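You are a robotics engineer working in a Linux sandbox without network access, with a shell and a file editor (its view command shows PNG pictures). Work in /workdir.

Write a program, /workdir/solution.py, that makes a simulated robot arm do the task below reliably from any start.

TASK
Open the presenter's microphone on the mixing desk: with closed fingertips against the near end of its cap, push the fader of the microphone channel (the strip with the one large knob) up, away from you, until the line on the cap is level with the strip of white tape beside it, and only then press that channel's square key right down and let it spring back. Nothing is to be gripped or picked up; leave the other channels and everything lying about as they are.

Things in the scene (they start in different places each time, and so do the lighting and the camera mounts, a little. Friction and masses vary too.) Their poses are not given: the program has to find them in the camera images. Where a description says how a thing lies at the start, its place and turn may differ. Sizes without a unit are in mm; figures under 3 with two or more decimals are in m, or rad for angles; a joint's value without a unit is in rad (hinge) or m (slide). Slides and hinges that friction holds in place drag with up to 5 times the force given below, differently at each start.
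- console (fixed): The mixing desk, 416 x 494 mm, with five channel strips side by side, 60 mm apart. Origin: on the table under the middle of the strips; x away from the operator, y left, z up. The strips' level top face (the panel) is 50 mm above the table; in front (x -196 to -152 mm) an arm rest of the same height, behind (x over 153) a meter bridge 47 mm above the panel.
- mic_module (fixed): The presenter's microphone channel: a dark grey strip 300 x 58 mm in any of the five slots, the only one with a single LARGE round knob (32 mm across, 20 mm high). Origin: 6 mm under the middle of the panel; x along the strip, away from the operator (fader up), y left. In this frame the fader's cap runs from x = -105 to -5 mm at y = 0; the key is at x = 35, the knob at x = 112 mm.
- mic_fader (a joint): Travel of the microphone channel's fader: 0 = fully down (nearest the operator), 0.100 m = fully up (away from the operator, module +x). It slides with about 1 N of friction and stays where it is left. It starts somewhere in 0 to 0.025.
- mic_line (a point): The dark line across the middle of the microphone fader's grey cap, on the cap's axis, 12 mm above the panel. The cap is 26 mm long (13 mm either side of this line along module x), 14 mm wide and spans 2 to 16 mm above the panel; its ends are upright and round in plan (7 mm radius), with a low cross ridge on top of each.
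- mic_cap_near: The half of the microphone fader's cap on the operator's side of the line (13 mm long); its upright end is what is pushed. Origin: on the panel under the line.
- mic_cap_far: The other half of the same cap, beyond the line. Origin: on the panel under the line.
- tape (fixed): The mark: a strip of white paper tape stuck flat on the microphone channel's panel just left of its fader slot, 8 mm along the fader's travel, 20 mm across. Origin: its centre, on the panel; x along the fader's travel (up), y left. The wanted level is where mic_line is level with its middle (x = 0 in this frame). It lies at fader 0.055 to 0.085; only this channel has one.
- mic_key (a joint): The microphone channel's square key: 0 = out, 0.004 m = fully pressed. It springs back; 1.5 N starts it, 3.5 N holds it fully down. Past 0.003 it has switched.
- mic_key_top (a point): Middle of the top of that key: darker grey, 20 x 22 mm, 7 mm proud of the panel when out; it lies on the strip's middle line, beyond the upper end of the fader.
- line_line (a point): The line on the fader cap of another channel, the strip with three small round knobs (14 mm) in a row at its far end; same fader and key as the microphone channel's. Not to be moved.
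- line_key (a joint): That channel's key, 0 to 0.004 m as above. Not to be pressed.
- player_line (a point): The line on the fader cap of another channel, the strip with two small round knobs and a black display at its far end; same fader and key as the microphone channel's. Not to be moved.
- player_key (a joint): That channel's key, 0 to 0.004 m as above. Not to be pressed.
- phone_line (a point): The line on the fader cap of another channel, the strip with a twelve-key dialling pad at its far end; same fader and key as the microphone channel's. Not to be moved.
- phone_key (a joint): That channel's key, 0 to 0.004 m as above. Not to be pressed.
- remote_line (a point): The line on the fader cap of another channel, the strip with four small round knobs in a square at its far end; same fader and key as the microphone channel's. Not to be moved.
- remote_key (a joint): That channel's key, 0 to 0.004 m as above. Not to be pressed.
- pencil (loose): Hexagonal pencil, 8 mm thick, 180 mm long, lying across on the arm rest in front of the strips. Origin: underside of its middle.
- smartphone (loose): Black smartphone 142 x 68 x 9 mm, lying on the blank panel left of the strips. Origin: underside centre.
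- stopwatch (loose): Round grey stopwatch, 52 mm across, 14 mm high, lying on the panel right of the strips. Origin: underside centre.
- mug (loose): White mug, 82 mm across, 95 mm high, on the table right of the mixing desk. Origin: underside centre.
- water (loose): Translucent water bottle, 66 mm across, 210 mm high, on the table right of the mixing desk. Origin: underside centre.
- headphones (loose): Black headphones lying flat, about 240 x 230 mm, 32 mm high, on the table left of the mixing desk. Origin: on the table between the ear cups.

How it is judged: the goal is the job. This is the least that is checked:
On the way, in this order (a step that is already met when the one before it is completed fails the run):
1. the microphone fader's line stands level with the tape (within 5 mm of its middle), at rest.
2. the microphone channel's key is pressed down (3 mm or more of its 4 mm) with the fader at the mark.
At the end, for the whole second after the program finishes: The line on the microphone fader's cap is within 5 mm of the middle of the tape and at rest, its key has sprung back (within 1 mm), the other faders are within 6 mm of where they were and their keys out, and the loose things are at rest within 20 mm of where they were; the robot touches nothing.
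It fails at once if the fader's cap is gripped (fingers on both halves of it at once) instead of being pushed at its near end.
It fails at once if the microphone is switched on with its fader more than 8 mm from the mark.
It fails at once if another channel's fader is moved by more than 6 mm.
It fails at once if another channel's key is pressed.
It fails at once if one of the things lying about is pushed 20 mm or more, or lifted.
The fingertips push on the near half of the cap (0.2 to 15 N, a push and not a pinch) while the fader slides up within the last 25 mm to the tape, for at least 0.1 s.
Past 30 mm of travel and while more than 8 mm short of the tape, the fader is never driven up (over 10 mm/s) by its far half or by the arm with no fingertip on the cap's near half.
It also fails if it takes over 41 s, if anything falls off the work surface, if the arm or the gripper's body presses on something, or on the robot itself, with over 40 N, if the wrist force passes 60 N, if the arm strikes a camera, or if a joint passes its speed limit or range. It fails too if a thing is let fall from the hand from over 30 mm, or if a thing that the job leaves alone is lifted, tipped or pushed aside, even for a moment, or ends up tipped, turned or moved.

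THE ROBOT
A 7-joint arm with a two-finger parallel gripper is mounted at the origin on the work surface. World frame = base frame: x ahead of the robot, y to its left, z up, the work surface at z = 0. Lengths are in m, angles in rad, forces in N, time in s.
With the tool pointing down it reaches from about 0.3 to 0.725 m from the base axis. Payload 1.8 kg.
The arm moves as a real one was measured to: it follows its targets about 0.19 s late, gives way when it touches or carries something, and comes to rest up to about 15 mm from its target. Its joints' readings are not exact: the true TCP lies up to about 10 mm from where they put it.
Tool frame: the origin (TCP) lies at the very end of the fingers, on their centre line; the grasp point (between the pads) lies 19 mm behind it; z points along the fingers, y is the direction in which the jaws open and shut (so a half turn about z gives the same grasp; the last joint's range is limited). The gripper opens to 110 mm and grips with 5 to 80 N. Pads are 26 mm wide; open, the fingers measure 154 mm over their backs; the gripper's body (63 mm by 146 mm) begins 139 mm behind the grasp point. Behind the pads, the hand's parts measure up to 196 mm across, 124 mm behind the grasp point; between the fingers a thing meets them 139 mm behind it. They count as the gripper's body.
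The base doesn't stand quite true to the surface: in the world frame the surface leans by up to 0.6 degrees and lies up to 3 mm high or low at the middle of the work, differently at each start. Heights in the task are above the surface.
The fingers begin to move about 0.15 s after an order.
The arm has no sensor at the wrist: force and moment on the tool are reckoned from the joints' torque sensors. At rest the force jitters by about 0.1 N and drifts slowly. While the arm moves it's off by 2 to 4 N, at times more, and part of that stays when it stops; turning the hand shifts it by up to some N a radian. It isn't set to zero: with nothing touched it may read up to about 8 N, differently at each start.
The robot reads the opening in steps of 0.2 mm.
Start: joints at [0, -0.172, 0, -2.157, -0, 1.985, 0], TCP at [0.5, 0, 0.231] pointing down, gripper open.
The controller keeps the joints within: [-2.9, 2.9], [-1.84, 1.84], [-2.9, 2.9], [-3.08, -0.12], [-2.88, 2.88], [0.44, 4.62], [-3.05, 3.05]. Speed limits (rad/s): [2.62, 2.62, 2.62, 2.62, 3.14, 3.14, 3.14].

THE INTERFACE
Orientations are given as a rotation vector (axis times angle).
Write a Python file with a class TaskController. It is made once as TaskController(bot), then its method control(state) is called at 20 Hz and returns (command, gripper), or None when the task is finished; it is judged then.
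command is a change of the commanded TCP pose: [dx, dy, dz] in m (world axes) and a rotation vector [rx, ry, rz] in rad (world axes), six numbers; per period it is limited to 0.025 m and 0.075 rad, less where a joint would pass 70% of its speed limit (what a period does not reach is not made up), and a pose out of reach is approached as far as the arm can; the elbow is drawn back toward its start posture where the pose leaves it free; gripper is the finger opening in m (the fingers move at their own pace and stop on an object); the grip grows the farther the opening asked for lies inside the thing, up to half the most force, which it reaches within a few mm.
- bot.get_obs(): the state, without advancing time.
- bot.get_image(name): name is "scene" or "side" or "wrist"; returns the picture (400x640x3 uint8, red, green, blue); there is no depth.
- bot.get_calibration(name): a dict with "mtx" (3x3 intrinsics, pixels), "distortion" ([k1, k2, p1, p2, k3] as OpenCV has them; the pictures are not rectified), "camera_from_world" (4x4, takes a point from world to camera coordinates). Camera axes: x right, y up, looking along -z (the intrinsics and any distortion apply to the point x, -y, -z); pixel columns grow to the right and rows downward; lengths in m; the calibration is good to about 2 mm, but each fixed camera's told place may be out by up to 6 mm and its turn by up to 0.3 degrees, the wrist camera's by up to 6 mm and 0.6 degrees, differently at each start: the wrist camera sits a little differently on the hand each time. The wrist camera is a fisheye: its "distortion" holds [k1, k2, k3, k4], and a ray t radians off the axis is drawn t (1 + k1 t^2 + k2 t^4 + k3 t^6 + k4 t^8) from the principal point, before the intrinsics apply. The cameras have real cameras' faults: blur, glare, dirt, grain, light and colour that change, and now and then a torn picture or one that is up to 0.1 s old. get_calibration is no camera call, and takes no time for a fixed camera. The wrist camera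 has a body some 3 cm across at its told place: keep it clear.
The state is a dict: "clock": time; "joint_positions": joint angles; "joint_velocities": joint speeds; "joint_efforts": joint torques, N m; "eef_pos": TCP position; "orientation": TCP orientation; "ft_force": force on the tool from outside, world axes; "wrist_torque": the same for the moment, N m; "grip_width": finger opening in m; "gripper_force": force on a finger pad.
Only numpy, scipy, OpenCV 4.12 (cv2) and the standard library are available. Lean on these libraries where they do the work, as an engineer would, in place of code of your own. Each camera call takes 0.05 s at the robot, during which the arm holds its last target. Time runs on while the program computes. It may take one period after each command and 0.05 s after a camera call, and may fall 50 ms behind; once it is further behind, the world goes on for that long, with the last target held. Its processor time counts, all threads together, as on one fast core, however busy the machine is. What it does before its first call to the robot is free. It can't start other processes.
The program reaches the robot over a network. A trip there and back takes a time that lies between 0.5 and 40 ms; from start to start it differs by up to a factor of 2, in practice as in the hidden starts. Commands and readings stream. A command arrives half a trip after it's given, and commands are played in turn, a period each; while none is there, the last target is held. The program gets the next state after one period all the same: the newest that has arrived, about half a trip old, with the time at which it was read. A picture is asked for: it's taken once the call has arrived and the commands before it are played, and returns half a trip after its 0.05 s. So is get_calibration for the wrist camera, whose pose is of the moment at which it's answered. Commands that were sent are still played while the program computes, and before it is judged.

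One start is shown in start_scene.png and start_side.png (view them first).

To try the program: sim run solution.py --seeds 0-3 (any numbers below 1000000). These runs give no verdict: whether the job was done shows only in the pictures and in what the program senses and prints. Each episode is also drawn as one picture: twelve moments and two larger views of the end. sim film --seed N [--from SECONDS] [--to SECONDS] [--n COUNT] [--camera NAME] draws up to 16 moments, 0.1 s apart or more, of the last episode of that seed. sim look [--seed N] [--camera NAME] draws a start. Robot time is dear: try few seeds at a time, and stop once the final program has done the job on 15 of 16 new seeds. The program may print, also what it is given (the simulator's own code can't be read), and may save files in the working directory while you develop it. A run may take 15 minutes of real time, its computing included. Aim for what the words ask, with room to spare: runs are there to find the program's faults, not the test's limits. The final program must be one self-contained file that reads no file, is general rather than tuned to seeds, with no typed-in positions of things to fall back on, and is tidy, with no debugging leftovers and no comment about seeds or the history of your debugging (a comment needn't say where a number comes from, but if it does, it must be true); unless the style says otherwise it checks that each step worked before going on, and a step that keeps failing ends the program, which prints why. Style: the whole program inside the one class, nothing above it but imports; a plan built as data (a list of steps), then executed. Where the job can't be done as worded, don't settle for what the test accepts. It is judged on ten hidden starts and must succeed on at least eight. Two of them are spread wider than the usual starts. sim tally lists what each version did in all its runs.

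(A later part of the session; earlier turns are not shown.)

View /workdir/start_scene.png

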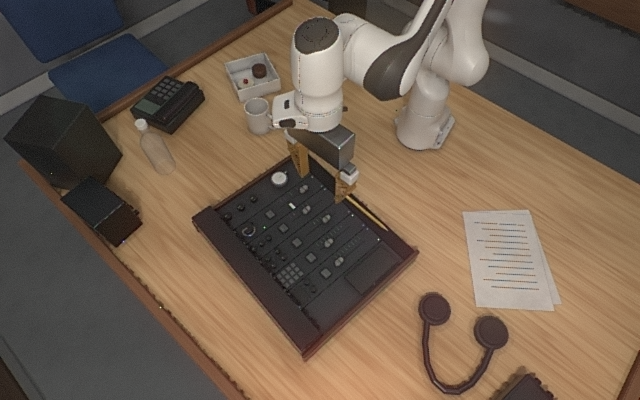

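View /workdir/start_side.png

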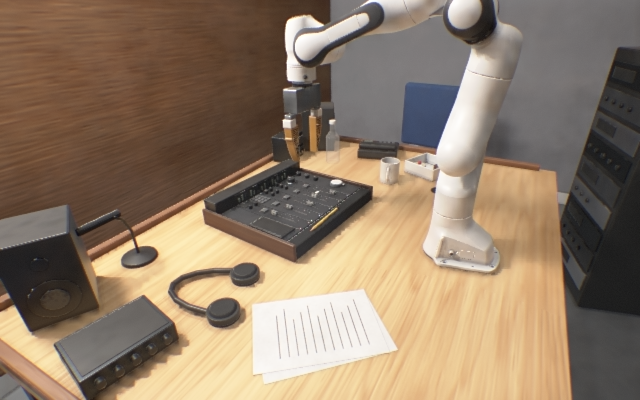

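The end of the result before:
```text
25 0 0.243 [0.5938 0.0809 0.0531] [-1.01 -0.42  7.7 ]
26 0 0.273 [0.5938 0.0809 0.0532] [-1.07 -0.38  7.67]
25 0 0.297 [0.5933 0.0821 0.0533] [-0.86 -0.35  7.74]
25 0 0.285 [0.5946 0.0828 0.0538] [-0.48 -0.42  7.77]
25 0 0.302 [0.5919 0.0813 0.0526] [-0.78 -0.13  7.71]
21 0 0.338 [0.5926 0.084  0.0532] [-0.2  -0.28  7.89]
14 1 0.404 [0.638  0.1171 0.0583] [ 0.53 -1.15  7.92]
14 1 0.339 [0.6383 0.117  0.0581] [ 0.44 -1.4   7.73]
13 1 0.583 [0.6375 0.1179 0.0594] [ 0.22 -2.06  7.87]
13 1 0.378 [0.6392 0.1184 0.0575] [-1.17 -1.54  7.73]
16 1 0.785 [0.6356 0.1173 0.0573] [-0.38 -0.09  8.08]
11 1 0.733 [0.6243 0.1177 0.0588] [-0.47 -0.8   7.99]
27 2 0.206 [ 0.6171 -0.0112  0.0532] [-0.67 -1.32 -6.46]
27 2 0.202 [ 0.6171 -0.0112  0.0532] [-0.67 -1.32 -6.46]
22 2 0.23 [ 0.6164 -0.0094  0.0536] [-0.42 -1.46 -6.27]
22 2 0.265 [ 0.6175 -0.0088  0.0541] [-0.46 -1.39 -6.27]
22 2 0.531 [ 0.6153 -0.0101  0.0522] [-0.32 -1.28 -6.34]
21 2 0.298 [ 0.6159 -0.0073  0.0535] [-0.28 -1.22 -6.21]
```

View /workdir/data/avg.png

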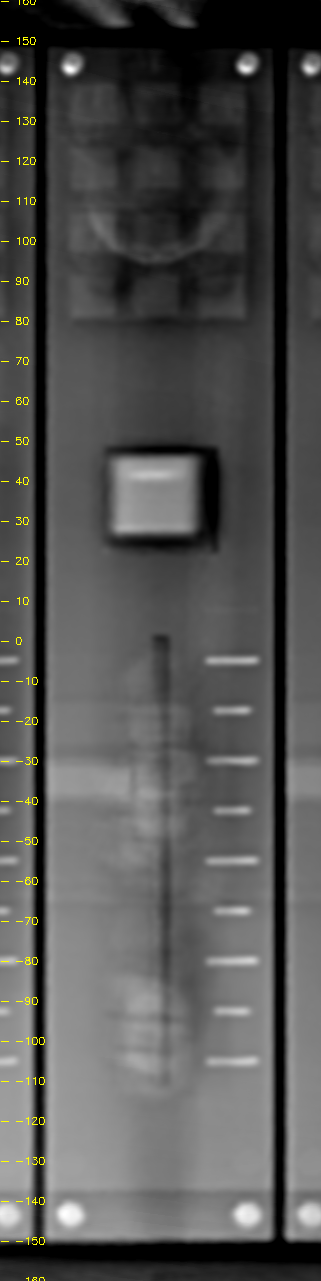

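```bash
cd /workdir; cat > probe2.py <<'E'
import numpy as np, cv2, pickle, time, os
from scipy.spatial.transform import Rotation as R
class TaskController:
    def __init__(s,bot):
        s.bot=bot; s.g=s.run(); s.log=[]; s.shots=[]; s.c=None
    def shot(s,name='wrist'):
        im=s.bot.get_image(name); c=s.bot.get_calibration(name); s.shots.append((name,im,c,s.bot.get_obs()))
    def mv(s,d,n,g=0,w=12):
        for i in range(n): yield np.r_[d,0,0,0]/n,g
        for i in range(w): yield np.zeros(6),g
    def run(s):
        s.shot()
        yield from s.mv([0.05,0.04,-.08],30,.11); s.shot(); s.shot()
        yield from s.mv([0,0,0],1,.06); s.shot()
        yield from s.mv([0,0,0],10,0); s.shot()
        yield from s.mv([-.05,0,0],20); s.shot()
        yield from s.mv([0,0,-.05],40); s.shot()
        yield from s.mv([0.06,0,0],80,w=30); s.shot()
        yield from s.mv([0,0.015,0],40)
        yield from s.mv([0,-0.015,0],40)
        yield from s.mv([0,0,.015],40)
        yield from s.mv([0,0,-.015],40)
        yield from s.mv([-.015,0,0],40)
        pickle.dump((s.shots,s.log),open(f'data/q{int(time.time()*1e3)%10**7}.pkl','wb'))
    def control(s,st):
        if s.c is None: s.c=st['eef_pos'].copy()
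        o=next(s.g,None)
        if o is not None: s.c=s.c+o[0][:3]; s.log.append((st,s.c))
        return o
E
sim run probe2.py --seeds 3-4; python3 - <<'E'
import pickle,glob,numpy as np
np.set_printoptions(precision=1,suppress=True,linewidth=170)
from scipy.spatial.transform import Rotation as R
sh,log=pickle.load(open(sorted(glob.glob('data/q*'))[0],'rb'))
for st,c in log[::5]: print('%.2f'%st['clock'],c*1e3,(st['eef_pos']-c)*1e3,(R.from_rotvec(st['orientation'])*R.from_rotvec([np.pi,0,0])).as_rotvec()*1e3,st['joint_positions']*1e3,st['ft_force'],'%.1f'%(st['grip_width']*1e3))
E
```

```text
seed 3: ran (28.27 s)
  peaks (forces smoothed over 0.04 s; joint_speed as a share of its limit): {'wrist_N': 0.55, 'joint_speed': 0.07}
seed 4: ran (28.28 s)
  peaks (forces smoothed over 0.04 s; joint_speed as a share of its limit): {'wrist_N': 0.52, 'joint_speed': 0.07}
seed 3 drawn, picture: /workdir/pics/film_5_3.png
seed 4 drawn, picture: /workdir/pics/film_5_4.png
2 run
0.00 [502.3   1.4 229.4] [-1.7 -1.3  2.7] [ 0.  -2.3  0.1] [    0.   -172.7     0.  -2156.      0.   1985.6    -0.1] [-4.3 -1.  -0.9] 110.5
0.31 [510.6   8.  216. ] [-10.1  -7.6  14.8] [-0.1 -0.2  0.9] [    0.1  -170.3     0.8 -2156.     -0.   1985.9    -0. ] [-3.7 -1.3 -0.2] 110.0
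0.56 [519.   14.7 202.7] [-12.5  -9.8  17.1] [-1.4  0.8  9.5] [    0.5  -143.8     9.6 -2156.      0.   2011.3     0.4] [-4.2  0.2 -1.4] 110.0
0.81 [527.3  21.4 189.4] [-13.1 -10.   14.6] [-1.8  2.6 12.7] [    6.1  -106.8    16.5 -2156.      0.   2046.5     9.8] [-2.2 -0.4 -0.9] 110.0
1.06 [535.6  28.  176. ] [-14.6 -10.   13.7] [-1.7  2.5 13.1] [   13.4   -73.9    21.7 -2156.      0.   2079.5    21.9] [-2.4 -0.4 -0.6] 110.0
1.31 [544.   34.7 162.7] [-15.7 -10.   14. ] [-1.1  2.2 13. ] [   21.    -39.8    26.  -2151.1     0.   2109.     33.9] [-3.2  0.1 -0.4] 110.0
1.56 [550.6  40.  152. ] [-14.2  -8.6  11.8] [-0.2  2.1 12.7] [   29.1    -1.9    29.5 -2140.1     0.   2136.1    45.9] [-4.6 -0.8 -0.8] 110.0
1.81 [550.6  40.  152. ] [-8.2 -3.2  0.9] [ 0.7  5.7 12.9] [   36.4    31.6    31.  -2127.6     0.   2153.6    54.5] [-3.2 -0.6 -1.2] 110.0
2.06 [550.6  40.  152. ] [-6.4 -2.9  0.5] [ 0.8  5.3 12.7] [   36.8    37.     31.  -2122.1     0.   2153.9    55.1] [-3.5 -0.6 -0.9] 110.0
2.42 [550.6  40.  152. ] [-5.8 -2.8  1. ] [ 0.9  4.1 12.8] [   36.9    37.     31.  -2120.9    -0.   2153.9    55.1] [-4.2 -0.1 -0.8] 110.0
2.67 [550.6  40.  152. ] [-5.8 -2.6  1. ] [ 0.9  4.  12.9] [   37.2    37.     31.  -2120.9     0.   2153.9    55.2] [-4.1 -0.1 -0.6] 61.1
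2.92 [550.6  40.  152. ] [-5.8 -2.3  1.1] [ 0.9  4.  13.2] [   37.7    37.     31.  -2120.9     0.   2153.9    55.5] [-4.   0.2 -0.7] 60.0
3.22 [550.6  40.  152. ] [-5.8 -2.1  1. ] [ 0.9  4.1 13.4] [   38.1    37.1    31.  -2120.9    -0.   2153.9    55.7] [-4.2  0.1 -0.3] 34.1
3.47 [550.6  40.  152. ] [-5.8 -1.9  1.1] [ 0.9  4.  13.5] [   38.5    37.     31.  -2120.9    -0.   2153.9    55.9] [-3.4 -0.1 -0.2] 0.4
3.72 [550.6  40.  152. ] [-5.8 -1.7  1.1] [ 0.9  4.  13.7] [   38.8    37.     31.  -2120.9    -0.   2154.     56.1] [-3.3 -0.  -0.4] 0.4
3.97 [550.6  40.  152. ] [-5.8 -1.7  1. ] [ 0.9  4.  13.8] [   39.8    37.     30.1 -2120.9    -0.   2153.9    56.1] [-3.3  0.2 -0.1] 0.4
4.28 [540.6  40.  152. ] [ 4.2 -1.7  1. ] [ 0.8  4.  13.8] [   41.1    37.     28.8 -2120.9    -0.1  2153.9    56.1] [-3.3 -0.  -0. ] 0.4
4.53 [528.1  40.  152. ] [15.  -1.1 -0. ] [ 0.6  6.6 13.8] [   42.8    36.     28.5 -2124.5    -0.   2153.9    57.4] [-2.4 -0.4 -0.7] 0.4
4.78 [515.6  40.  152. ] [16.6 -1.  -2.1] [-0.6 15.3 14.1] [   44.7    15.1    28.3 -2154.3    -0.   2154.     59. ] [-2.3 -0.6 -0.7] 0.4
5.03 [503.1  40.  152. ] [16.2 -1.2 -1.3] [-1.7 16.5 14.1] [   46.7   -21.5    28.1 -2196.5     0.   2158.5    60.7] [-2.5  1.  -1.6] 0.4
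5.28 [500.6  40.  152. ] [ 6.3 -1.5 -0.9] [-2.8 16.3 14.2] [   48.5   -57.8    27.9 -2238.7     0.   2164.4    62.2] [-2.9 -1.3  0.7] 0.4
5.53 [500.6  40.  152. ] [ 1.9 -1.7  0. ] [-3.  14.1 14.2] [   49.7   -73.6    27.1 -2255.2    -0.   2167.4    62.6] [-2.6  0.  -0.3] 0.4
5.83 [500.6  40.  149.5] [ 1.9 -1.9  2.4] [-2.8 13.4 13.7] [   50.6   -74.1    25.8 -2256.2     0.   2168.5    62.7] [-2.5  0.4 -0.7] 0.4
6.08 [500.6  40.  143.3] [ 1.9 -1.9  6.9] [-2.6 11.1 13.8] [   51.3   -74.1    25.2 -2261.5     0.   2176.2    62.6] [-2.3 -0.2 -1.5] 0.4
6.33 [500.6  40.  137. ] [ 0.3 -2.   8.2] [-2.5  9.2 13.7] [   52.    -74.1    24.4 -2275.7    -0.   2192.3    62.7] [-2.9 -1.8  0.3] 0.4
6.58 [500.6  40.  130.8] [-1.1 -2.1  9.8] [-2.2  7.  13.8] [   52.7   -73.9    23.8 -2289.1     0.   2208.1    62.7] [-3.2 -0.2  0.1] 0.4
6.83 [500.6  40.  124.5] [-1.5 -2.1 10.5] [-2.   5.8 13.7] [   53.4   -68.7    23.1 -2298.9     0.   2224.3    62.7] [-1.9 -0.1  0.4] 0.4
7.08 [500.6  40.  118.3] [-1.5 -2.  10.3] [-1.7  5.9 13.7] [   54.    -59.6    22.5 -2306.4     0.1  2240.8    62.7] [-2.9 -1.   0.2] 0.4
7.33 [500.6  40.  112. ] [-1.4 -2.  10.3] [-1.5  6.1 13.8] [   54.5   -50.2    21.9 -2313.2     0.   2256.9    62.6] [-1.5  0.4 -0.3] 0.4
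7.58 [500.6  40.  105.8] [-1.4 -2.  10.3] [-1.3  6.1 13.7] [   55.1   -40.8    21.4 -2319.9     0.   2273.     62.8] [-3.2 -0.1 -1.6] 0.4
7.83 [500.6  40.  102. ] [-1.4 -1.9  7.9] [-1.1  6.  13.8] [   55.6   -31.2    21.  -2326.3     0.   2289.1    62.8] [-1.4 -0.2 -1.7] 0.4
8.07 [500.6  40.  102. ] [-1.6 -1.9  3.8] [-1.   7.7 13.7] [   55.9   -24.1    20.6 -2329.2     0.   2297.4    62.8] [-2.2  1.  -1.4] 0.4
8.32 [500.6  40.  102. ] [-1.6 -1.9  3.7] [-1.   7.6 13.7] [   56.4   -23.9    20.1 -2329.3    -0.   2297.8    62.8] [-2.2  1.3 -1.2] 0.4
8.63 [504.4  40.  102. ] [-5.1 -1.9  3.8] [-0.9  7.2 13.6] [   56.7   -23.9    19.7 -2329.2     0.   2298.2    62.8] [-2.2  0.6 -1.2] 0.4
8.88 [508.1  40.  102. ] [-8.1 -2.1  3.5] [-0.8  5.4 13.1] [   56.7   -22.8    19.2 -2329.3    -0.   2301.     62.8] [-2.2 -0.1 -0.8] 0.4
9.13 [511.9  40.  102. ] [-10.6  -2.2   2.7] [-0.7  4.7 12.7] [   56.8   -18.5    18.7 -2326.6     0.   2303.4    62.8] [-2.6 -0.  -0.6] 0.4
9.38 [515.6  40.  102. ] [-10.4  -2.1   2.8] [-0.4  2.7 12.2] [   56.8    -9.5    18.2 -2315.6    -0.   2303.4    62.8] [-3.7 -0.5 -0.5] 0.4
9.63 [519.4  40.  102. ] [-9.8 -2.   2.7] [-0.   0.9 11.7] [   56.8     1.     17.8 -2303.3     0.   2303.4    62.8] [-2.4 -1.1 -0.3] 0.4
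9.88 [523.1  40.  102. ] [-9.3 -1.8  2.6] [ 0.3 -0.8 11.3] [   56.8    11.5    17.3 -2291.1     0.   2303.4    62.8] [-2.8 -1.1 -0.4] 0.4
10.13 [526.9  40.  102. ] [-8.8 -1.7  2.5] [ 0.6 -2.7 10.9] [   56.8    21.8    16.9 -2278.9     0.   2303.4    62.8] [-3.6 -0.4 -1. ] 0.4
10.38 [530.6  40.  102. ] [-8.3 -1.5  2.3] [ 0.8 -4.5 10.5] [   56.8    32.1    16.5 -2266.8     0.   2303.3    62.8] [-4.1 -0.7 -0.6] 0.4
10.63 [534.4  40.  102. ] [-7.8 -1.4  2.2] [ 1.1 -6.5 10.1] [   56.8    42.4    16.1 -2254.5    -0.   2303.4    62.8] [-3.8 -0.2 -1. ] 0.4
10.88 [538.1  40.  102. ] [-7.3 -1.3  2.1] [ 1.4 -8.5  9.8] [   56.8    52.6    15.7 -2242.2    -0.   2303.4    62.8] [-4.   0.7 -0.7] 0.4
11.13 [541.9  40.  102. ] [-6.7 -1.1  2. ] [  1.7 -10.6   9.3] [   56.8    62.8    15.4 -2229.9    -0.   2303.4    62.8] [-4.   0.3 -0.6] 0.4
11.38 [545.6  40.  102. ] [-6.1 -1.   1.9] [  2.  -12.8   9. ] [   56.8    73.1    15.  -2217.4     0.   2303.4    62.8] [-4.3  1.2  0.3] 0.4
11.63 [549.4  40.  102. ] [-5.5 -0.8  1.8] [  2.3 -15.    8.6] [   56.8    83.3    14.7 -2205.      0.   2303.4    62.8] [-3.   0.5 -1.5] 0.4
11.88 [553.1  40.  102. ] [-4.9 -0.7  1.7] [  2.5 -17.3   8.3] [   56.8    93.5    14.3 -2192.5    -0.   2303.4    62.8] [-2.8 -0.1 -0.9] 0.4
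12.13 [556.9  40.  102. ] [-4.2 -0.5  1.5] [  2.8 -19.6   7.9] [   56.8   103.7    14.  -2180.     -0.   2303.4    62.8] [-2.8  0.2 -0.8] 0.4
12.38 [560.6  40.  102. ] [-3.6 -0.4  1.4] [  3.  -22.    7.6] [   56.8   114.     13.8 -2167.3     0.   2303.4    62.8] [-2.9  0.8  0.5] 0.4
12.63 [560.6  40.  102. ] [ 0.5 -0.2  1.2] [  3.3 -24.1   7.4] [   56.8   123.4    13.5 -2155.7     0.   2303.4    62.8] [-3.2  0.7 -0.4] 0.4
12.88 [560.6  40.  102. ] [ 1.3 -0.2  0.8] [  3.3 -24.    7.3] [   56.8   126.5    13.4 -2152.7    -0.   2303.4    62.8] [-3.3  0.1 -0.6] 0.4
13.13 [560.6  40.  102. ] [ 1.4 -0.2  0.8] [  3.2 -24.    7.2] [   56.8   126.5    13.3 -2152.7    -0.   2303.4    62.8] [-3.6 -0.1 -0.4] 0.4
13.38 [560.6  40.  102. ] [ 1.3 -0.2  0.8] [  3.3 -24.    7.2] [   56.8   126.5    13.4 -2152.7     0.   2303.4    62.8] [-3.7  0.3 -0.4] 0.4
13.63 [560.6  40.  102. ] [ 1.3 -0.2  0.8] [  3.3 -24.    7.3] [   56.8   126.5    13.4 -2152.7    -0.   2303.4    62.8] [-3.4  0.1 -0.3] 0.4
13.88 [560.6  40.  102. ] [ 1.4 -0.2  0.8] [  3.3 -24.    7.3] [   56.8   126.6    13.4 -2152.6     0.   2303.3    62.8] [-3.4  0.3 -0.1] 0.4
14.18 [560.6  41.9 102. ] [ 1.4 -2.   0.8] [  3.3 -24.    7.3] [   56.8   126.6    13.4 -2152.6     0.   2303.4    62.8] [-3.6  0.2 -0.4] 0.4
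14.43 [560.6  43.8 102. ] [ 1.4 -3.1  0.9] [  3.3 -24.2   8.7] [   58.2   126.6    13.4 -2152.5    -0.   2303.4    62.8] [-3.   0.4 -0.5] 0.4
14.68 [560.6  45.6 102. ] [ 1.4 -3.2  0.9] [  3.4 -24.4  11.8] [   61.3   126.6    13.4 -2152.2     0.   2303.4    62.8] [-2.6  0.4 -0.4] 0.4
14.93 [560.6  47.5 102. ] [ 1.4 -3.5  0.9] [  3.5 -24.4  13.2] [   64.2   127.     13.4 -2151.7     0.   2303.4    64.3] [-2.5 -0.6 -0.5] 0.4
15.18 [560.6  49.4 102. ] [ 1.5 -3.6  0.9] [  3.5 -24.6  13.2] [   67.3   127.5    13.4 -2151.1    -0.   2303.4    67.3] [-2.8 -1.8 -0.8] 0.4
15.43 [560.6  51.3 102. ] [ 1.5 -3.7  0.9] [  3.6 -24.7  13.2] [   70.4   127.9    13.4 -2150.6     0.   2303.4    70.5] [-3.  -1.  -0.4] 0.4
15.68 [560.6  53.1 102. ] [ 1.6 -3.8  0.9] [  3.7 -24.7  13.1] [   73.6   128.4    13.4 -2150.1     0.   2303.4    73.8] [-2.8 -1.3 -0.2] 0.4
15.93 [560.6  55.  102. ] [ 1.7 -3.9  0.9] [  3.8 -25.   12.9] [   76.7   128.8    13.4 -2149.4     0.   2303.4    77. ] [-3.1 -0.6 -0.1] 0.4
16.18 [560.6  55.  102. ] [ 1.6 -2.3  0.9] [  3.9 -24.9  12.9] [   79.5   129.3    13.4 -2148.9     0.   2303.4    79.9] [-4.1 -0.5 -0.7] 0.4
16.43 [560.6  55.  102. ] [ 1.7 -2.   0.9] [  3.9 -25.   13. ] [   80.    129.4    13.5 -2148.8     0.   2303.4    80.2] [-4.5 -1.2 -1.1] 0.4
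16.68 [560.6  53.9 102. ] [ 1.7 -0.9  0.9] [  3.9 -25.   13. ] [   80.    129.4    13.4 -2148.8    -0.   2303.4    80.2] [-4.2 -0.9 -0.9] 0.4
16.93 [560.6  52.  102. ] [1.7 1.  0.9] [  3.9 -24.9  13. ] [   80.    129.4    13.4 -2148.8     0.   2303.4    80.2] [-4.3 -1.1 -1. ] 0.4
17.18 [560.6  50.1 102. ] [1.7 2.4 0.9] [  3.8 -24.9  12.3] [   80.    129.4    12.7 -2148.8     0.   2303.3    80.3] [-4.9 -1.  -0.9] 0.4
17.43 [560.6  48.3 102. ] [1.9 2.7 0.9] [  3.4 -25.    9.5] [   80.    129.4    10.  -2148.8     0.   2303.4    80.3] [-3.4 -0.4 -1.1] 0.4
17.68 [560.6  46.4 102. ] [2.  3.1 0.8] [  3.  -24.9   7.1] [   80.    129.5     7.4 -2148.8    -0.1  2303.4    80.2] [-2.3  0.4 -0.9] 0.4
17.93 [560.6  44.5 102. ] [2.1 3.4 0.9] [  2.7 -25.1   4.4] [   80.    129.4     4.8 -2148.8    -0.   2303.4    80.3] [-2.6  0.6 -0.9] 0.4
18.18 [560.6  42.6 102. ] [2.3 3.8 0.9] [  2.4 -25.1   2. ] [   80.    129.4     2.3 -2148.8     0.   2303.3    80.2] [-2.7 -0.8 -0.4] 0.4
18.43 [560.6  40.8 102. ] [2.3 4.2 0.9] [  2.  -25.   -0.5] [   79.8   129.4    -0.  -2148.8     0.   2303.3    80.2] [-2.2 -1.  -1.2] 0.4
18.68 [560.6  40.  102. ] [2.4 3.3 0.8] [  1.8 -24.9  -3.3] [   78.1   129.4    -1.2 -2148.8    -0.   2303.2    80.2] [-3.5 -1.1 -1.3] 0.4
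18.93 [560.6  40.  102. ] [2.5 2.6 0.9] [  1.8 -25.   -4.7] [   76.9   129.4    -1.4 -2148.7    -0.   2303.2    80.2] [-3.6 -0.5 -0.7] 0.4
19.18 [560.6  40.  102.4] [2.5 2.6 0.5] [  1.7 -24.9  -4.5] [   77.    129.4    -1.4 -2148.7    -0.   2303.2    80.2] [-3.7 -0.3 -0.9] 0.4
19.43 [560.6  40.  104.3] [ 2.4  2.6 -1.4] [  1.7 -24.6  -4.6] [   77.    129.4    -1.4 -2148.8    -0.   2302.9    80.2] [-3.1 -0.5 -0.7] 0.4
19.68 [560.6  40.  106.1] [ 2.4  2.6 -2.7] [  1.7 -23.6  -4.6] [   77.    129.5    -1.3 -2146.7     0.   2299.9    80.3] [-3.3  0.1 -0.6] 0.4
19.93 [560.6  40.  108. ] [ 3.   2.6 -3.2] [  1.6 -23.3  -4.6] [   77.    129.4    -1.4 -2142.8    -0.   2295.6    80.2] [-4.1  1.1 -0.3] 0.4
20.18 [560.6  40.  109.9] [ 3.5  2.6 -3.9] [  1.6 -22.7  -4.7] [   76.9   129.4    -1.4 -2139.1     0.   2291.3    80.2] [-3.8  0.5 -1. ] 0.4
20.43 [560.6  40.  111.8] [ 4.   2.6 -4.6] [  1.6 -22.2  -4.8] [   76.9   129.4    -1.4 -2135.5     0.   2287.1    80.2] [-2.6  0.8 -1.2] 0.4
20.68 [560.6  40.  113.6] [ 4.5  2.7 -5.2] [  1.5 -21.6  -4.8] [   76.8   129.5    -1.4 -2131.7     0.   2282.9    80.3] [-3.3  0.3 -1. ] 0.4
20.93 [560.6  40.  115.5] [ 5.   2.6 -5.8] [  1.5 -21.1  -4.9] [   76.7   129.4    -1.4 -2128.      0.   2278.6    80.3] [-3.7  0.1 -0.9] 0.4
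21.18 [560.6  40.  117. ] [ 5.4  2.7 -6.1] [  1.4 -20.5  -4.8] [   76.7   129.4    -1.4 -2124.3     0.   2274.3    80.2] [-4.8  0.1 -0. ] 0.4
21.43 [560.6  40.  117. ] [ 5.8  2.7 -5. ] [  1.4 -20.4  -5. ] [   76.6   129.     -1.4 -2121.7     0.   2271.2    80.2] [-4.5 -0.  -0.4] 0.4
21.68 [560.6  40.  117. ] [ 5.8  2.6 -4.8] [  1.4 -20.5  -5. ] [   76.6   128.8    -1.4 -2121.6    -0.   2270.9    80.2] [-4.4  0.7 -0.2] 0.4
21.93 [560.6  40.  115.5] [ 5.8  2.6 -3.4] [  1.4 -20.5  -5. ] [   76.6   128.9    -1.4 -2121.6    -0.   2271.     80.2] [-4.3  0.4 -0.2] 0.4
22.18 [560.6  40.  113.6] [ 5.8  2.6 -1.5] [  1.5 -20.4  -5.1] [   76.5   128.8    -1.4 -2121.6     0.   2271.     80.2] [-4.3  0.7 -0.3] 0.4
22.43 [560.6  40.  111.8] [5.8 2.6 0.4] [  1.4 -20.4  -5.2] [   76.5   128.9    -1.4 -2121.7     0.   2271.     80.2] [-4.   0.8 -0.2] 0.4
22.68 [560.6  40.  109.9] [5.8 2.5 2.3] [  1.4 -20.4  -5.2] [   76.5   128.9    -1.4 -2121.6     0.   2271.     80.2] [-4.2  0.6 -0.4] 0.4
22.93 [560.6  40.  108. ] [5.8 2.5 4.2] [  1.4 -20.5  -5.2] [   76.4   128.8    -1.4 -2121.6    -0.   2271.     80.2] [-4.3  0.6 -0.5] 0.4
23.18 [560.6  40.  106.1] [5.3 2.4 5.1] [  1.3 -18.8  -5.3] [   76.4   130.2    -1.4 -2122.     -0.   2271.     80.3] [-4.3  0.4  0.3] 0.4
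23.43 [560.6  40.  104.3] [4.4 2.4 5.1] [  1.  -15.3  -5.3] [   76.4   133.     -1.4 -2122.7     0.   2271.     80.2] [-3.9 -0.6  0.6] 0.4
23.68 [560.6  40.  102.4] [3.5 2.3 5.2] [  0.7 -12.1  -5.4] [   76.3   135.7    -1.4 -2123.2    -0.   2271.     80.3] [-4.2 -0.7 -0.4] 0.4
23.93 [560.6  40.  102. ] [2.7 2.2 4. ] [ 0.6 -9.2 -5.4] [   76.3   138.1    -1.4 -2123.7     0.1  2271.     80.2] [-4.2 -0.4 -0.1] 0.4
24.18 [560.6  40.  102. ] [2.5 2.2 3.5] [ 0.4 -8.3 -5.3] [   76.3   139.     -1.4 -2123.7    -0.   2271.     80.2] [-4.3 -0.4 -0.1] 0.4
24.43 [559.9  40.  102. ] [3.2 2.2 3.5] [ 0.4 -8.3 -5.4] [   76.3   138.9    -1.4 -2123.7    -0.   2271.     80.3] [-4.1 -0.5 -0.2] 0.4
24.68 [558.  40. 102.] [4.7 2.2 3.2] [ 0.4 -7.6 -5.3] [   76.3   139.     -1.4 -2124.4     0.   2271.     80.2] [-3.6  0.1  0.1] 0.4
24.93 [556.1  40.  102. ] [5.2 2.1 2. ] [ 0.2 -4.9 -5.3] [   76.3   139.     -1.4 -2127.2     0.   2271.1    80.2] [-3.9 -0.  -0.9] 0.4
25.18 [554.3  40.  102. ] [5.7 1.9 0.8] [-0.  -2.3 -5.4] [   76.3   139.     -1.5 -2129.8    -0.   2271.     80.2] [-2.8  0.3 -1. ] 0.4
25.43 [552.4  40.  102. ] [ 6.1  1.8 -0.3] [-0.2  0.4 -5.4] [   76.3   139.     -1.4 -2132.4     0.1  2271.     80.2] [-3.5 -0.6 -0.5] 0.4
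25.68 [550.5  40.  102. ] [ 6.6  1.7 -1.5] [-0.5  3.  -5.3] [   76.2   139.     -1.4 -2135.     -0.1  2271.     80.2] [-2.2  0.3 -0.7] 0.4
25.93 [548.6  40.  102. ] [ 6.8  1.6 -1.9] [-0.5  4.8 -5.3] [   76.3   136.5    -1.4 -2139.4     0.   2271.     80.3] [-2.4  0.7 -0.2] 0.4
26.18 [546.8  40.  102. ] [ 6.5  1.4 -1.7] [-0.6  5.9 -5.4] [   76.3   131.3    -1.4 -2145.6     0.   2270.9    80.2] [-1.5  0.4 -0.5] 0.4
26.43 [545.6  40.  102. ] [ 5.4  1.3 -1.6] [-0.7  6.9 -5.4] [   76.2   125.9    -1.4 -2152.1     0.   2271.     80.3] [-2.7  0.5 -1.5] 0.4
26.68 [545.6  40.  102. ] [ 4.   1.2 -1.4] [-0.8  7.6 -5.3] [   76.3   122.2    -1.4 -2156.5    -0.   2271.     80.2] [-3.6  0.4 -1.1] 0.4
26.93 [545.6  40.  102. ] [ 3.8  1.2 -1.4] [-0.8  7.7 -5.3] [   76.3   121.7    -1.4 -2157.     -0.   2270.9    80.2] [-3.8  0.6 -1. ] 0.4
```

```bash
cd /workdir; cat > solution.py <<'E'
from collections import deque

import cv2
import numpy as np
from scipy.ndimage import gaussian_filter1d, uniform_filter1d
from scipy.optimize import least_squares
from scipy.spatial.transform import Rotation


class TaskController:
    """Pushes the microphone's fader up to the tape, then presses that channel's key.

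    All measuring is done with the wrist camera. The panel's markings (seams, scale
    ticks, screws) give the camera's pose over the desk, and the fingertips are found
    in the same camera, so errors of the camera mount and of the joint readings cancel.

    The panel frame has its origin in the middle of the strips' top face, x away from
    the operator, y left, z up. Places in it are in mm; the robot's own are in m.
    "The tip" is the middle of the closed fingertips' leading edge.
    """

    # The desk (mm).
    PANEL_HEIGHT = 50.0
    PITCH = 60
    STRIPS = (-120, -60, 0, 60, 120)
    FADER_BOTTOM = -105.0
    TAPE_RANGE = (-50.0, -20.0)
    CAP_HALF = 13.0
    LINE_HEIGHT = 12.0
    KEY_X = 35.0
    KEY_OUT, KEY_DOWN = 7.0, 3.0
    MAP_HALF = 180

    # The hand, and how it is used (mm, N).
    PAD_HALF = 13.0
    OPEN, SHUT = 0.11, 0.0
    CLEAR_HEIGHT = 30.0
    PUSH_HEIGHT = 6.0
    RUN_UP = 6.0
    LEVEL_AIM, LEVEL_LIMIT = 1.2, 3.5
    PRESS_FORCE = 9.0
    FORCE_LIMIT = 18.0

    # Control.
    PERIOD = 0.05
    LAG_PERIODS = 5
    TRIM_GAIN = 2.5
    TRIM_LIMIT = 0.025
    TRIES = 3
    DEADLINE = 38.0

    def __init__(self, bot):
        self.bot = bot
        self.markings = self.draw_markings()
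        self.patches = [(x, y - 24, 18, 12) for x in (-92, -55, -18) for y in self.STRIPS]
        self.patches += [(x, y, 8, 13) for x in (-143, 143) for y in range(-150, 151, self.PITCH)]

        self.state = bot.get_obs()
        self.reference = self.state["eef_pos"].copy()
        self.commanded = self.reference.copy()
        self.recent = deque([self.reference] * self.LAG_PERIODS, self.LAG_PERIODS)
        self.trim = np.zeros(3)
        self.attitude = Rotation.from_rotvec(self.state["orientation"])
        self.grip = self.OPEN

        self.desk = None            # world from panel, by the latest picture
        self.yaw = 0.0
        self.tip_in_tool = np.array([self.PAD_HALF, 0.0, 0.0]) / 1000
        self.anchor = None          # the tip in the world and on the panel, at that picture
        self.strip_y = self.tape_x = self.line_x = None

        self.plan = [
            ("find the desk", self.find_desk),
            ("find the taped channel", self.find_channel),
            ("measure the fingertips", self.measure_fingertips),
            ("close the fingers", self.close_fingers),
            ("read the tape and the cap", self.read_fader),
            ("lower the tip behind the cap", self.lower_behind_cap),
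            ("push the fader to the tape", self.push_fader),
            ("leave the cap", self.leave_cap),
            ("line up over the key", self.line_up_over_key),
            ("press the key", self.press_key),
            ("let go and check", self.let_go),
        ]
        self.commands = self.execute()

    def control(self, state):
        self.state = state
        return next(self.commands, None)

    def execute(self):
        """Runs the plan. A step raises RuntimeError when its check fails."""
        for name, step in self.plan:
            for attempt in range(self.TRIES):
                try:
                    yield from step(attempt)
                    break
                except RuntimeError as fault:
                    print(f"{name}, try {attempt + 1}: {fault}")
                    if attempt + 1 == self.TRIES or self.state["clock"] > self.DEADLINE:
                        print(f"Stopped: could not {name}.")
                        yield from self.back_off()
                        return
        print(f"Done: key pressed, line {self.line_x - self.tape_x:+.1f} mm from the tape.")

    @staticmethod
    def require(condition, fault):
        if not condition:
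            raise RuntimeError(fault)

    # ---------------------------------------------------------------- steps

    def find_desk(self, attempt):
        if attempt:
            yield from self.move(self.reference + [0.03, 0.0, 0.03], speed=80)
        self.search_desk(self.take_picture())

    def find_channel(self, attempt):
        """Only the microphone's strip has a tape."""
        yield from self.go((-65, (0, 45, -45)[attempt], 80), speed=110, within=4)
        picture = self.take_picture()
        self.search_desk(picture)
        found = sorted((*self.find_tape(picture, y), y) for y in self.STRIPS)
        contrast, self.tape_x, self.strip_y = found[-1]
        self.require(contrast > max(12, 2.5 * found[-2][0]), "no strip stands out as taped")

    def measure_fingertips(self, attempt):
        if attempt:
            yield from self.go((-30, (0, 25, -25)[attempt], 60), speed=80, within=4)
        tips = np.array([self.find_fingertips(self.take_picture()) for _ in range(3)])
        tip = np.median(tips, axis=0)
        spread = np.sort(np.linalg.norm(tips - tip, axis=1))[1]
        self.require(spread < 1.5, "the pictures disagree about the fingertips")
        self.require(np.linalg.norm(tip - [self.PAD_HALF, 0, 0]) < 14, "implausible fingertips")
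        self.tip_in_tool = tip / 1000
        self.look()

    def close_fingers(self, attempt):
        self.grip = self.SHUT
        yield from self.go((-115, self.strip_y, 50), speed=90, within=3)
        yield from self.hold(0.8, until=lambda: self.state["grip_width"] < 0.002)
        self.require(self.state["grip_width"] < 0.002, "the fingers did not shut")

    def read_fader(self, attempt):
        if attempt:
            yield from self.go((-115, self.strip_y + (0, 30, -30)[attempt], 70), speed=80, within=3)
        tapes, lines = [], []
        for _ in range(3):
            picture = self.look()
            tapes.append(self.find_tape(picture, self.strip_y)[1])
            lines.append(self.find_line(picture, self.FADER_BOTTOM - 3, self.tape_x - 15))
        self.require(abs(np.median(tapes) - self.tape_x) < 2.5, "the tape readings disagree")
        self.require(np.diff(np.sort(lines)).min() < 1.0, "the cap readings disagree")
        self.tape_x, self.line_x = np.median(tapes), np.median(lines)

    def lower_behind_cap(self, attempt):
        x = self.line_x - self.CAP_HALF - self.RUN_UP
        yield from self.go((x, self.strip_y, 23), speed=45)
        self.look()
        yield from self.go((x, self.strip_y, self.PUSH_HEIGHT), speed=22)
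        self.look()
        off = self.tip() - (x, self.strip_y, self.PUSH_HEIGHT)
        self.require(np.all(np.abs(off) < (4, 2, 2.5)), f"the tip is off by {off.round(1)} mm")

    def push_fader(self, attempt):
        """Pushes in strokes that end short of the tape, reading the line after each."""
        reach = self.CAP_HALF
        for _ in range(5):
            short = self.tape_x - self.line_x
            if short < self.LEVEL_AIM:
                break
            goal = self.tape_x - (9.0 if short > 16 else 0.3)
            yield from self.go((goal - reach, self.strip_y, self.PUSH_HEIGHT),
                               speed=22 if short > 16 else 9)
            self.read_line(self.tip()[0] + reach)
            reach = self.line_x - self.tip()[0]
            self.require(abs(reach - self.CAP_HALF) < 5, "the cap is not against the fingertips")
        self.require_level()

    def leave_cap(self, attempt):
        x = self.line_x - self.CAP_HALF
        yield from self.go((x - 10, self.strip_y, self.PUSH_HEIGHT + 6), speed=25, within=4)
        yield from self.go((x - 12, self.strip_y, self.CLEAR_HEIGHT), speed=45, within=3)
        self.read_line(self.line_x)
        self.require_level()

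    def line_up_over_key(self, attempt):
        x = self.KEY_X + self.PAD_HALF
        yield from self.go((x, self.strip_y, self.CLEAR_HEIGHT), speed=80, within=2)
        self.look()
        yield from self.go((x, self.strip_y, self.KEY_OUT + 7), speed=30)
        self.look()
        off = self.tip() - (x, self.strip_y, self.KEY_OUT + 7)
        self.require(np.all(np.abs(off) < 3), f"the tip is off by {off.round(1)} mm")

    def press_key(self, attempt):
        """Goes down until the key's stop carries clearly more than its spring."""
        x = self.KEY_X + self.PAD_HALF
        if attempt:
            yield from self.go((x, self.strip_y, self.KEY_OUT + 7), speed=30)
        free = yield from self.force_at_rest()
        self.reference = self.world_point((x, self.strip_y, self.tip()[2]))
        load = deque([0.0] * 3, 3)
        for _ in range(100):
            self.reference = self.reference - [0, 0, 0.009 * self.PERIOD]
            yield self.command(trim=(1, 1, 0))
            load.append(self.state["ft_force"][2] - free[2])
            if min(load) > self.PRESS_FORCE or self.tip()[2] < self.KEY_DOWN - 4:
                break
        load = (yield from self.force_at_rest())[2] - free[2]
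        self.look()
        height = self.tip()[2]
        self.restart_reference()
        self.require(load > 6 and abs(height - self.KEY_DOWN) < 2.5,
                     f"the key is not down ({load:.1f} N, tip {height:.1f} mm over the panel)")

    def let_go(self, attempt):
        yield from self.go((self.KEY_X + self.PAD_HALF, self.strip_y, self.CLEAR_HEIGHT + 10),
                           speed=40, within=5, guarded=False)
        yield from self.go((self.line_x - 30, self.strip_y, 55), speed=100, within=5)
        self.read_line(self.line_x)
        self.require_level()

    def require_level(self):
        off = self.line_x - self.tape_x
        self.require(abs(off) < self.LEVEL_LIMIT, f"the line is {off:+.1f} mm from the tape")

    def back_off(self):
        self.restart_reference()
        away = Rotation.from_euler("z", self.yaw).apply([-0.01, 0.0, 0.04])
        yield from self.move(self.reference + away, speed=60, within=10, guarded=False)

    # --------------------------------------------------------------- motion

    def command(self, trim=(1, 1, 1), turn=(0.0, 0.0, 0.0)):
        """One period's command: the reference plus an integral trim against joint friction."""
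        error = self.recent[0] - self.state["eef_pos"]
        self.trim += self.TRIM_GAIN * self.PERIOD * error * trim
        self.trim = np.clip(self.trim, -self.TRIM_LIMIT, self.TRIM_LIMIT)
        self.recent.append(self.reference)
        change = self.reference + self.trim - self.commanded
        self.commanded = self.commanded + change
        return np.r_[change, turn], self.grip

    def restart_reference(self):
        """Takes up the reference from where the hand is, without a jump in the command."""
        self.reference = self.state["eef_pos"].copy()
        self.trim = self.commanded - self.reference
        self.recent.extend([self.reference] * self.LAG_PERIODS)

    def hold(self, seconds, until):
        for _ in range(round(seconds / self.PERIOD)):
            if until():
                return
            yield self.command()

    def force_at_rest(self):
        forces = []
        for _ in range(8):
            yield self.command(trim=(0, 0, 0))
            forces.append(self.state["ft_force"])
        return np.mean(forces[4:], axis=0)

    def move(self, target, speed, within=1.0, guarded=True):
        """Moves the TCP straight to a world point (mean speed in mm/s), square to the desk."""
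        start, force = self.reference, self.state["ft_force"]
        attitude = Rotation.from_euler("xz", [np.pi, self.yaw])
        turn = (attitude * self.attitude.inv()).as_rotvec()
        seconds = max(0.4, np.linalg.norm(target - start) * 1000 / speed, np.linalg.norm(turn) / 0.4)
        shares = (1 - np.cos(np.linspace(0, np.pi, round(seconds / self.PERIOD) + 1))) / 2
        for before, share in zip(shares, shares[1:]):
            self.reference = start + share * (target - start)
            self.attitude = Rotation.from_rotvec((share - before) * turn) * self.attitude
            yield self.command(turn=(share - before) * turn)
            if guarded and np.linalg.norm(self.state["ft_force"] - force) > self.FORCE_LIMIT:
                self.restart_reference()
                raise RuntimeError("the hand met something")
        yield from self.hold(self.LAG_PERIODS * self.PERIOD, until=lambda: False)
        yield from self.hold(1.0, until=lambda: (
            np.linalg.norm(self.state["eef_pos"] - target) * 1000 < within
            and np.abs(self.state["joint_velocities"]).max() < 0.01))

    def go(self, place, **how):
        """Moves the tip to a place over the panel."""
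        self.require(self.state["clock"] < self.DEADLINE, "out of time")
        yield from self.move(self.world_point(place), **how)

    def world_point(self, place):
        """The TCP position that puts the tip at a place over the panel."""
        world, panel = self.anchor
        tip = world + Rotation.from_euler("z", self.yaw).apply(place - panel) / 1000
        return tip - self.attitude.apply(self.tip_in_tool)

    def tip_in_world(self, state):
        return state["eef_pos"] + Rotation.from_rotvec(state["orientation"]).apply(self.tip_in_tool)

    def tip(self):
        """Where the tip is over the panel now."""
        world, panel = self.anchor
        moved = self.tip_in_world(self.state) - world
        return panel + Rotation.from_euler("z", -self.yaw).apply(moved) * 1000

    # ------------------------------------------------------------- pictures

    def take_picture(self):
        colour = self.bot.get_image("wrist")
        picture = dict(self.bot.get_calibration("wrist"))
        self.state = self.bot.get_obs()
        picture.update(
            colour=colour, state=self.state,
            grey=cv2.cvtColor(colour, cv2.COLOR_RGB2GRAY).astype(np.float32),
            view=np.diag([1.0, -1.0, -1.0, 1.0]) @ picture["camera_from_world"])
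        return picture

    @staticmethod
    def pose(rotvec, position):
        matrix = np.eye(4)
        matrix[:3, :3] = Rotation.from_rotvec(rotvec).as_matrix()
        matrix[:3, 3] = position
        return matrix

    @staticmethod
    def project(picture, frame, points):
        """Pixels of points given in mm in a frame (4x4, world from frame)."""
        view = picture["view"] @ frame
        rays = points.reshape(-1, 3) / 1000 @ view[:3, :3].T + view[:3, 3]
        flat = (rays[:, :2] / rays[:, 2:]).reshape(-1, 1, 2)
        pixels = cv2.fisheye.distortPoints(flat, picture["mtx"], picture["distortion"])
        return pixels.reshape(*points.shape[:-1], 2)

    def rectify(self, picture, frame, xs, ys, z=0.0, image=None):
        """The picture resampled on a level plane of a frame: rows along xs, columns along ys."""
        points = np.stack(np.broadcast_arrays(xs[:, None], ys[None, :], z), axis=-1)
        pixels = self.project(picture, frame, points).astype(np.float32)
        return cv2.remap(picture["grey"] if image is None else image, pixels, None,
                         cv2.INTER_CUBIC, borderMode=cv2.BORDER_REPLICATE)

    @staticmethod
    def detail(image, fine, coarse):
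        """Band-pass with local contrast levelled out, so that glare counts for little."""
        band = cv2.GaussianBlur(image, (0, 0), fine) - cv2.GaussianBlur(image, (0, 0), coarse)
        return band / np.sqrt(cv2.blur(band * band, (21, 21)) + 4.0)

    @staticmethod
    def peak(values, index):
        """The fractional index of the maximum at a whole index."""
        if not 0 < index < len(values) - 1:
            return float(index)
        before, at, after = values[index - 1:index + 2]
        return index + np.clip(0.5 * (before - after) / min(before - 2 * at + after, -1e-9), -1, 1)

    # ------------------------------------------------------- the desk's pose

    def draw_markings(self):
        """What all five strips have in common, in grey levels at 1 mm a pixel."""
        size = 2 * self.MAP_HALF + 1
        axis = (np.arange(5 * size) - (5 * size - 1) / 2) / 5
        x, across = np.meshgrid(axis, axis, indexing="ij")
        y = (across + self.PITCH / 2) % self.PITCH - self.PITCH / 2
        seams = (abs(y) > 29) & (abs(across) < 151.5) & (abs(x) < 150)
        screws = np.hypot(abs(x) - 143.7, abs(y) - 22) < 2.9
        tick = np.round((x - self.FADER_BOTTOM) / 12.5)
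        ticks = ((abs(x - self.FADER_BOTTOM - 12.5 * tick) < 0.5) & (abs(tick - 4) <= 4)
                 & (abs(y + 18) < np.where(tick % 2, 4.5, 6.5)))
        keys = (abs(x - self.KEY_X) < 10) & (abs(y) < 11)
        bezels = (abs(x - self.KEY_X) < 13) & (abs(y) < 14)
        grey = (abs(across) < 150) * (90 * (screws | ticks) + 70 * keys - 30 * bezels) - 80 * seams
        return cv2.resize(grey.astype(np.float32), (size, size), interpolation=cv2.INTER_AREA)

    def search_desk(self, picture):
        """Finds the desk anywhere in the picture: a sweep over place and turn, then a fit."""
        step, half = 2.0, 170
        below = self.pose([0, 0, 0], [picture["state"]["eef_pos"][0] + 0.08,
                                      picture["state"]["eef_pos"][1], self.PANEL_HEIGHT / 1000])
        axis = step * np.arange(-half, half + 1)
        plane = self.detail(self.rectify(picture, below, axis, axis), 1.0, 3.0)
        model = self.detail(cv2.GaussianBlur(self.markings, (0, 0), 0.8)[20:-20:2, 20:-20:2], 1.0, 3.0)
        candidates = []
        for degrees in np.arange(-36.0, 36.1, 1.5):
            turn = cv2.getRotationMatrix2D((half, half), -degrees, 1.0)
            scores = cv2.matchTemplate(cv2.warpAffine(plane, turn, plane.shape), model, cv2.TM_CCORR)
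            _, score, _, (column, row) = cv2.minMaxLoc(scores)
            candidates.append((score, degrees, row, column))
        _, degrees, row, column = max(candidates)
        desk = below @ self.pose([0, 0, np.radians(degrees)], [0, 0, 0])
        centre = step * (np.array([row, column]) + len(model) // 2 - half)
        # The strips repeat, so the sweep can be out by one of them.
        guesses = [desk @ self.pose([0, 0, 0], [centre[0] / 1000, (centre[1] + shift) / 1000, 0])
                   for shift in (0, -self.PITCH, self.PITCH)]
        fits = [self.fit_desk(picture, guess, tilt_weight=10) for guess in guesses]
        self.adopt(picture, *max(fits, key=lambda fit: fit[1]))
        self.yaw = np.arctan2(self.desk[1, 0], self.desk[0, 0])

    def match_patches(self, picture, desk):
        """Finds patches of the markings near where a pose puts them: panel points, pixels."""
        axis = np.arange(-self.MAP_HALF, self.MAP_HALF + 1.0)
        plane = self.detail(self.rectify(picture, desk, axis, axis), 1.0, 3.0)
        model = self.detail(self.markings, 1.0, 3.0)
        slack, points, seen = 6, [], []
        for x, y, dx, dy in self.patches:
            i, j = x + self.MAP_HALF, y + self.MAP_HALF
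            scores = cv2.matchTemplate(
                plane[i - dx - slack:i + dx + slack + 1, j - dy - slack:j + dy + slack + 1],
                model[i - dx:i + dx + 1, j - dy:j + dy + 1], cv2.TM_CCOEFF_NORMED)
            _, score, _, (column, row) = cv2.minMaxLoc(scores)
            if score > 0.6 and max(abs(row - slack), abs(column - slack)) < slack:
                points.append((x, y, 0.0))
                seen.append((x + self.peak(scores[:, column], row) - slack,
                             y + self.peak(scores[row], column) - slack, 0.0))
        return np.array(points), self.project(picture, desk, np.array(seen)) if seen else None

    def fit_desk(self, picture, desk, tilt_weight):
        """Refines a pose of the desk. Returns it with the number of patches that agree."""
        for _ in range(2):
            points, pixels = self.match_patches(picture, desk)
            if len(points) < 5:
                return desk, 0

            def residuals(change):
                moved = desk @ self.pose(change[:3], change[3:])
                misses = self.project(picture, moved, points) - pixels
                return np.r_[misses.ravel(), tilt_weight * change[:2]]

            fit = least_squares(residuals, np.zeros(6), loss="soft_l1", f_scale=0.5,
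                                x_scale="jac", max_nfev=20, ftol=1e-4)
            desk = desk @ self.pose(fit.x[:3], fit.x[3:])
        return desk, int(np.sum(np.hypot(*fit.fun[:-2].reshape(-1, 2).T) < 0.9))

    def adopt(self, picture, desk, agreeing):
        self.require(agreeing >= 7, "the panel's markings were not recognised")
        self.desk = desk
        tip = self.tip_in_world(picture["state"])
        self.anchor = tip, desk[:3, :3].T @ (tip - desk[:3, 3]) * 1000

    def look(self):
        """Takes a picture and updates the desk's pose from it."""
        for _ in range(self.TRIES):
            picture = self.take_picture()
            desk, agreeing = self.fit_desk(picture, self.desk, tilt_weight=50)
            if agreeing >= 7:
                break
        self.adopt(picture, desk, agreeing)
        return picture

    # ------------------------------------------------- tape, cap, fingertips

    def find_tape(self, picture, strip_y):
        """The most tape-like bar left of a strip's slot: its contrast and its x."""
        xs = np.arange(self.TAPE_RANGE[0] - 16, self.TAPE_RANGE[1] + 16, 0.25)
        lane = self.rectify(picture, self.desk, xs, strip_y + np.arange(11.0, 26.0))
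        bars = uniform_filter1d(lane, 20, axis=0)
        contrast = np.median(bars - np.maximum(np.roll(bars, 32, 0), np.roll(bars, -32, 0)), axis=1)
        slope = gaussian_filter1d(np.median(lane, axis=1), 4, order=1)
        edges = np.roll(slope, 16) - np.roll(slope, -16)
        rough = 44 + np.argmax(contrast[44:-44])
        best = rough - 8 + np.argmax(edges[rough - 8:rough + 9])
        return contrast[rough], xs[0] + 0.25 * self.peak(edges, best)

    def find_line(self, picture, low, high):
        """The x of the dark line across the microphone's cap, between two limits."""
        xs = np.arange(low - 12, high + 12, 0.25)
        ys = self.strip_y + np.arange(-12.0, 12.1)
        lane = self.rectify(picture, self.desk, xs, ys, self.LINE_HEIGHT)
        top = gaussian_filter1d(lane[:, 7:18].mean(axis=1), 1.5)
        beside = (lane[:, :3].mean(axis=1) + lane[:, -3:].mean(axis=1)) / 2
        notch = np.minimum(np.roll(top, 8), np.roll(top, -8)) - top
        body = uniform_filter1d(top - beside, 88)
        score = (np.maximum(notch, 0) * np.maximum(body, 1))[48:-48]
        best = 48 + np.argmax(score)
        self.require(notch[best] > 8, "the line on the cap was not seen")
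        best += np.argmin(top[best - 3:best + 4]) - 3
        return xs[0] + 0.25 * self.peak(-top, best)

    def read_line(self, expected):
        """Reads the line, near where it is expected, until two pictures agree."""
        readings = []
        for _ in range(4):
            readings.append(self.find_line(self.look(), expected - 7, expected + 7))
            if len(readings) > 1 and abs(readings[-1] - readings[-2]) < 0.8:
                self.line_x = np.mean(readings[-2:])
                return
        raise RuntimeError("the cap readings disagree")

    def find_fingertips(self, picture):
        """The tip in the tool frame (mm), from the open orange fingers over the grey panel.

        Their known gap, against the gap that is seen, gives their distance from the camera.
        """
        state = picture["state"]
        tool = self.pose(state["orientation"], state["eef_pos"])
        colour = picture["colour"].astype(np.float32)
        orange = colour[..., 0] - colour[..., 2]
        gap = state["grip_width"] * 1000
        xs, outward = np.arange(-20, 30, 0.25), np.arange(-14, 20, 0.25)
        corners = []
        for side in (1, -1):
            plane = self.rectify(picture, tool, xs, side * (gap / 2 + outward), image=orange)
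            rise = gaussian_filter1d(np.median(plane[abs(xs + 3) < 7], axis=0), 4, order=1)
            face = np.argmax(rise[:-24])
            fall = -gaussian_filter1d(plane[:, face + 4:face + 14].mean(axis=1), 4, order=1)
            front = 72 + np.argmax(fall[72:])
            self.require(rise[face] > 0.5, "the fingertips were not seen")
            corners.append((xs[0] + 0.25 * self.peak(fall, front),
                            side * (gap / 2 + outward[0] + 0.25 * self.peak(rise, face)), 0.0))
        camera = np.linalg.inv(picture["view"] @ tool)[:3, 3] * 1000
        return camera + (np.mean(corners, axis=0) - camera) * gap / (corners[0][1] - corners[1][1])
E
cat > off.py <<'E'
import pickle,glob,numpy as np,time,cv2
from solution import TaskController
np.set_printoptions(precision=2,suppress=True,linewidth=170)
class B:
    def get_image(s,n):return s.s[1]
    def get_calibration(s,n):return s.s[2]
    def get_obs(s):return s.s[3]
for f in sorted(glob.glob('data/[pq]*.pkl')):
    sh=[s for s in pickle.load(open(f,'rb'))[0] if s[0]=='wrist'];b=B();b.s=sh[0];c=TaskController(b);print(f)
    for i,b.s in enumerate(sh):
        try:
            t=time.process_time();p=c.take_picture()
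            if i==0:c.search_desk(p)
            else:c.look()
            t=time.process_time()-t
            tp=np.array([c.find_tape(p,y) for y in c.STRIPS]);k=tp[:,0].argmax();c.strip_y=c.STRIPS[k]
            print('%.2f'%t,c.desk[:3,3]*1e3,'%.1f'%np.degrees(c.yaw),c.fit_desk(p,c.desk,50)[1],tp[:,0].round(),'%.2f'%tp[k,1],end=' ')
            print('%.2f'%c.find_line(p,-108,tp[k,1]-15),c.find_fingertips(p) if b.s[3]['grip_width']>.05 else '')
        except RuntimeError as e:print(e)
E
python3 off.py
```

```text
data/p0.pkl
0.62 [593.73  80.95  53.33] 7.7 25 [  0.   1.   1. 127.   1.] -34.01 -92.03 [ 7.77 -3.64 -1.8 ]
0.13 [593.78  80.95  53.53] 7.7 26 [  1.   0.   2. 118.   1.] -34.04 -92.05 
0.11 [593.27  82.2   53.56] 7.7 25 [  0.  -0.   1. 118.   1.] -33.83 -92.01 
0.11 [594.63  83.01  54.37] 7.7 25 [  0.   1.   2. 115.   0.] -33.97 -92.07 
0.13 [591.84  81.41  52.7 ] 7.7 25 [  1.  -1.  -0. 122.  38.] -33.79 -92.06 
0.13 [592.62  84.14  53.09] 7.7 21 [  2.  -1.   0. 127.   1.] -33.91 -92.03 
data/p1.pkl
0.63 [654.26  -2.05  59.48] 7.8 17 [-2. -1. 55.  1.  4.] -20.39 -99.09 [ 10.44   6.14 -16.6 ]
0.11 [654.27  -2.04  59.44] 7.8 17 [ 0. -0. 64.  4.  3.] -20.47 -99.10 
0.13 [653.9   -0.95  59.53] 7.8 15 [ 2.  0. 65.  1.  4.] -20.47 -99.09 
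0.13 [655.32  -0.31  59.98] 7.8 16 [ 1.  1. 71.  1.  1.] -20.56 -99.07 
0.13 [652.44  -1.66  58.97] 7.8 16 [ 1. -0. 62.  0.  2.] -20.43 -99.02 
0.13 [653.59   0.7   59.39] 7.8 18 [ 1. -0. 70. -1.  3.] -20.68 -99.18 
data/p2.pkl
0.58 [617.07 -10.98  53.76] -6.4 27 [  0.   1.   1. 103.   3.] -35.96 -100.03 [6.18 1.95 0.65]
0.12 [617.07 -10.99  53.78] -6.4 27 [  0.   0.   1. 117.   1.] -36.00 -100.03 
0.13 [616.46  -9.1   53.66] -6.4 23 [  0.   1.   1. 112.   1.] -35.78 -99.99 
0.11 [617.54  -8.58  54.63] -6.4 23 [ -0.  -0.   1. 134.  -0.] -35.77 -100.04 
0.11 [615.31  -9.87  52.98] -6.4 21 [ 1.  1.  1. 77.  2.] -35.75 -99.87 
0.13 [615.99  -7.2   53.32] -6.4 21 [ -0.   1.   0. 107.  -5.] -35.82 -100.15 
data/q3621715.pkl
0.57 [575.28  -5.08  52.41] -6.0 23 [  0.   0.   2.   0. 155.] -35.19 -92.00 [11.47  0.62  3.02]
0.11 [576.07  -3.98  52.77] -6.0 21 [  2.   4.   2.   2. 149.] -35.17 the line on the cap was not seen
0.11 [575.95  -3.99  52.6 ] -6.0 21 [  2.   3.   3.   1. 149.] -35.24 the line on the cap was not seen
0.11 [576.01  -3.97  52.65] -6.0 17 [  0.   5.   2.   3. 151.] -35.25 -86.01 [11.07  0.57  4.08]
0.11 [576.02  -3.89  53.11] -6.0 17 [  0.   0.   6.   3. 151.] -35.18 -91.54 
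0.11 [575.79  -2.83  52.71] -6.0 23 [  1.  -0.   2.   1. 151.] -35.16 -91.88 
0.11 [575.38  -1.59  52.55] -6.0 20 [  0.   0.   1.   0. 150.] -34.85 -91.64 
0.11 [576.19  -2.94  52.82] -6.0 14 [  1.   0.   0.   4. 147.] -35.69 -72.60 
data/q3625254.pkl
0.56 [524.93  41.24  55.36] 1.7 22 [  0.   1.   0.  -1. 140.] -49.92 the line on the cap was not seen
0.11 [526.02  42.09  55.66] 1.7 20 [ 5. -2.  0. -1. 10.] -27.00 -89.46 [11.05  0.4  -4.04]
0.11 [525.89  42.05  55.54] 1.7 20 [ 4. -2.  0. -1. 10.] -26.36 -89.37 [11.05  0.42 -3.99]
0.11 [525.97  42.18  55.49] 1.7 16 [22. -0.  0. 22. 31.] -38.80 -56.29 [11.04  0.67 -4.78]
0.11 [526.07  42.39  55.25] 1.7 12 [  1.  10.  10.  17. 146.] -50.42 -67.29 
0.11 [525.58  43.05  55.75] 1.7 16 [  0.   1.   1.   1. 138.] -49.59 -89.69 
0.11 [525.09  43.93  55.49] 1.7 14 [  0.   1.  14.  -1. 137.] -49.67 -89.23 
0.12 [525.84  43.18  55.27] 1.7 10 [-0.  2. 15. 26. -1.] -47.67 the line on the cap was not seen
```

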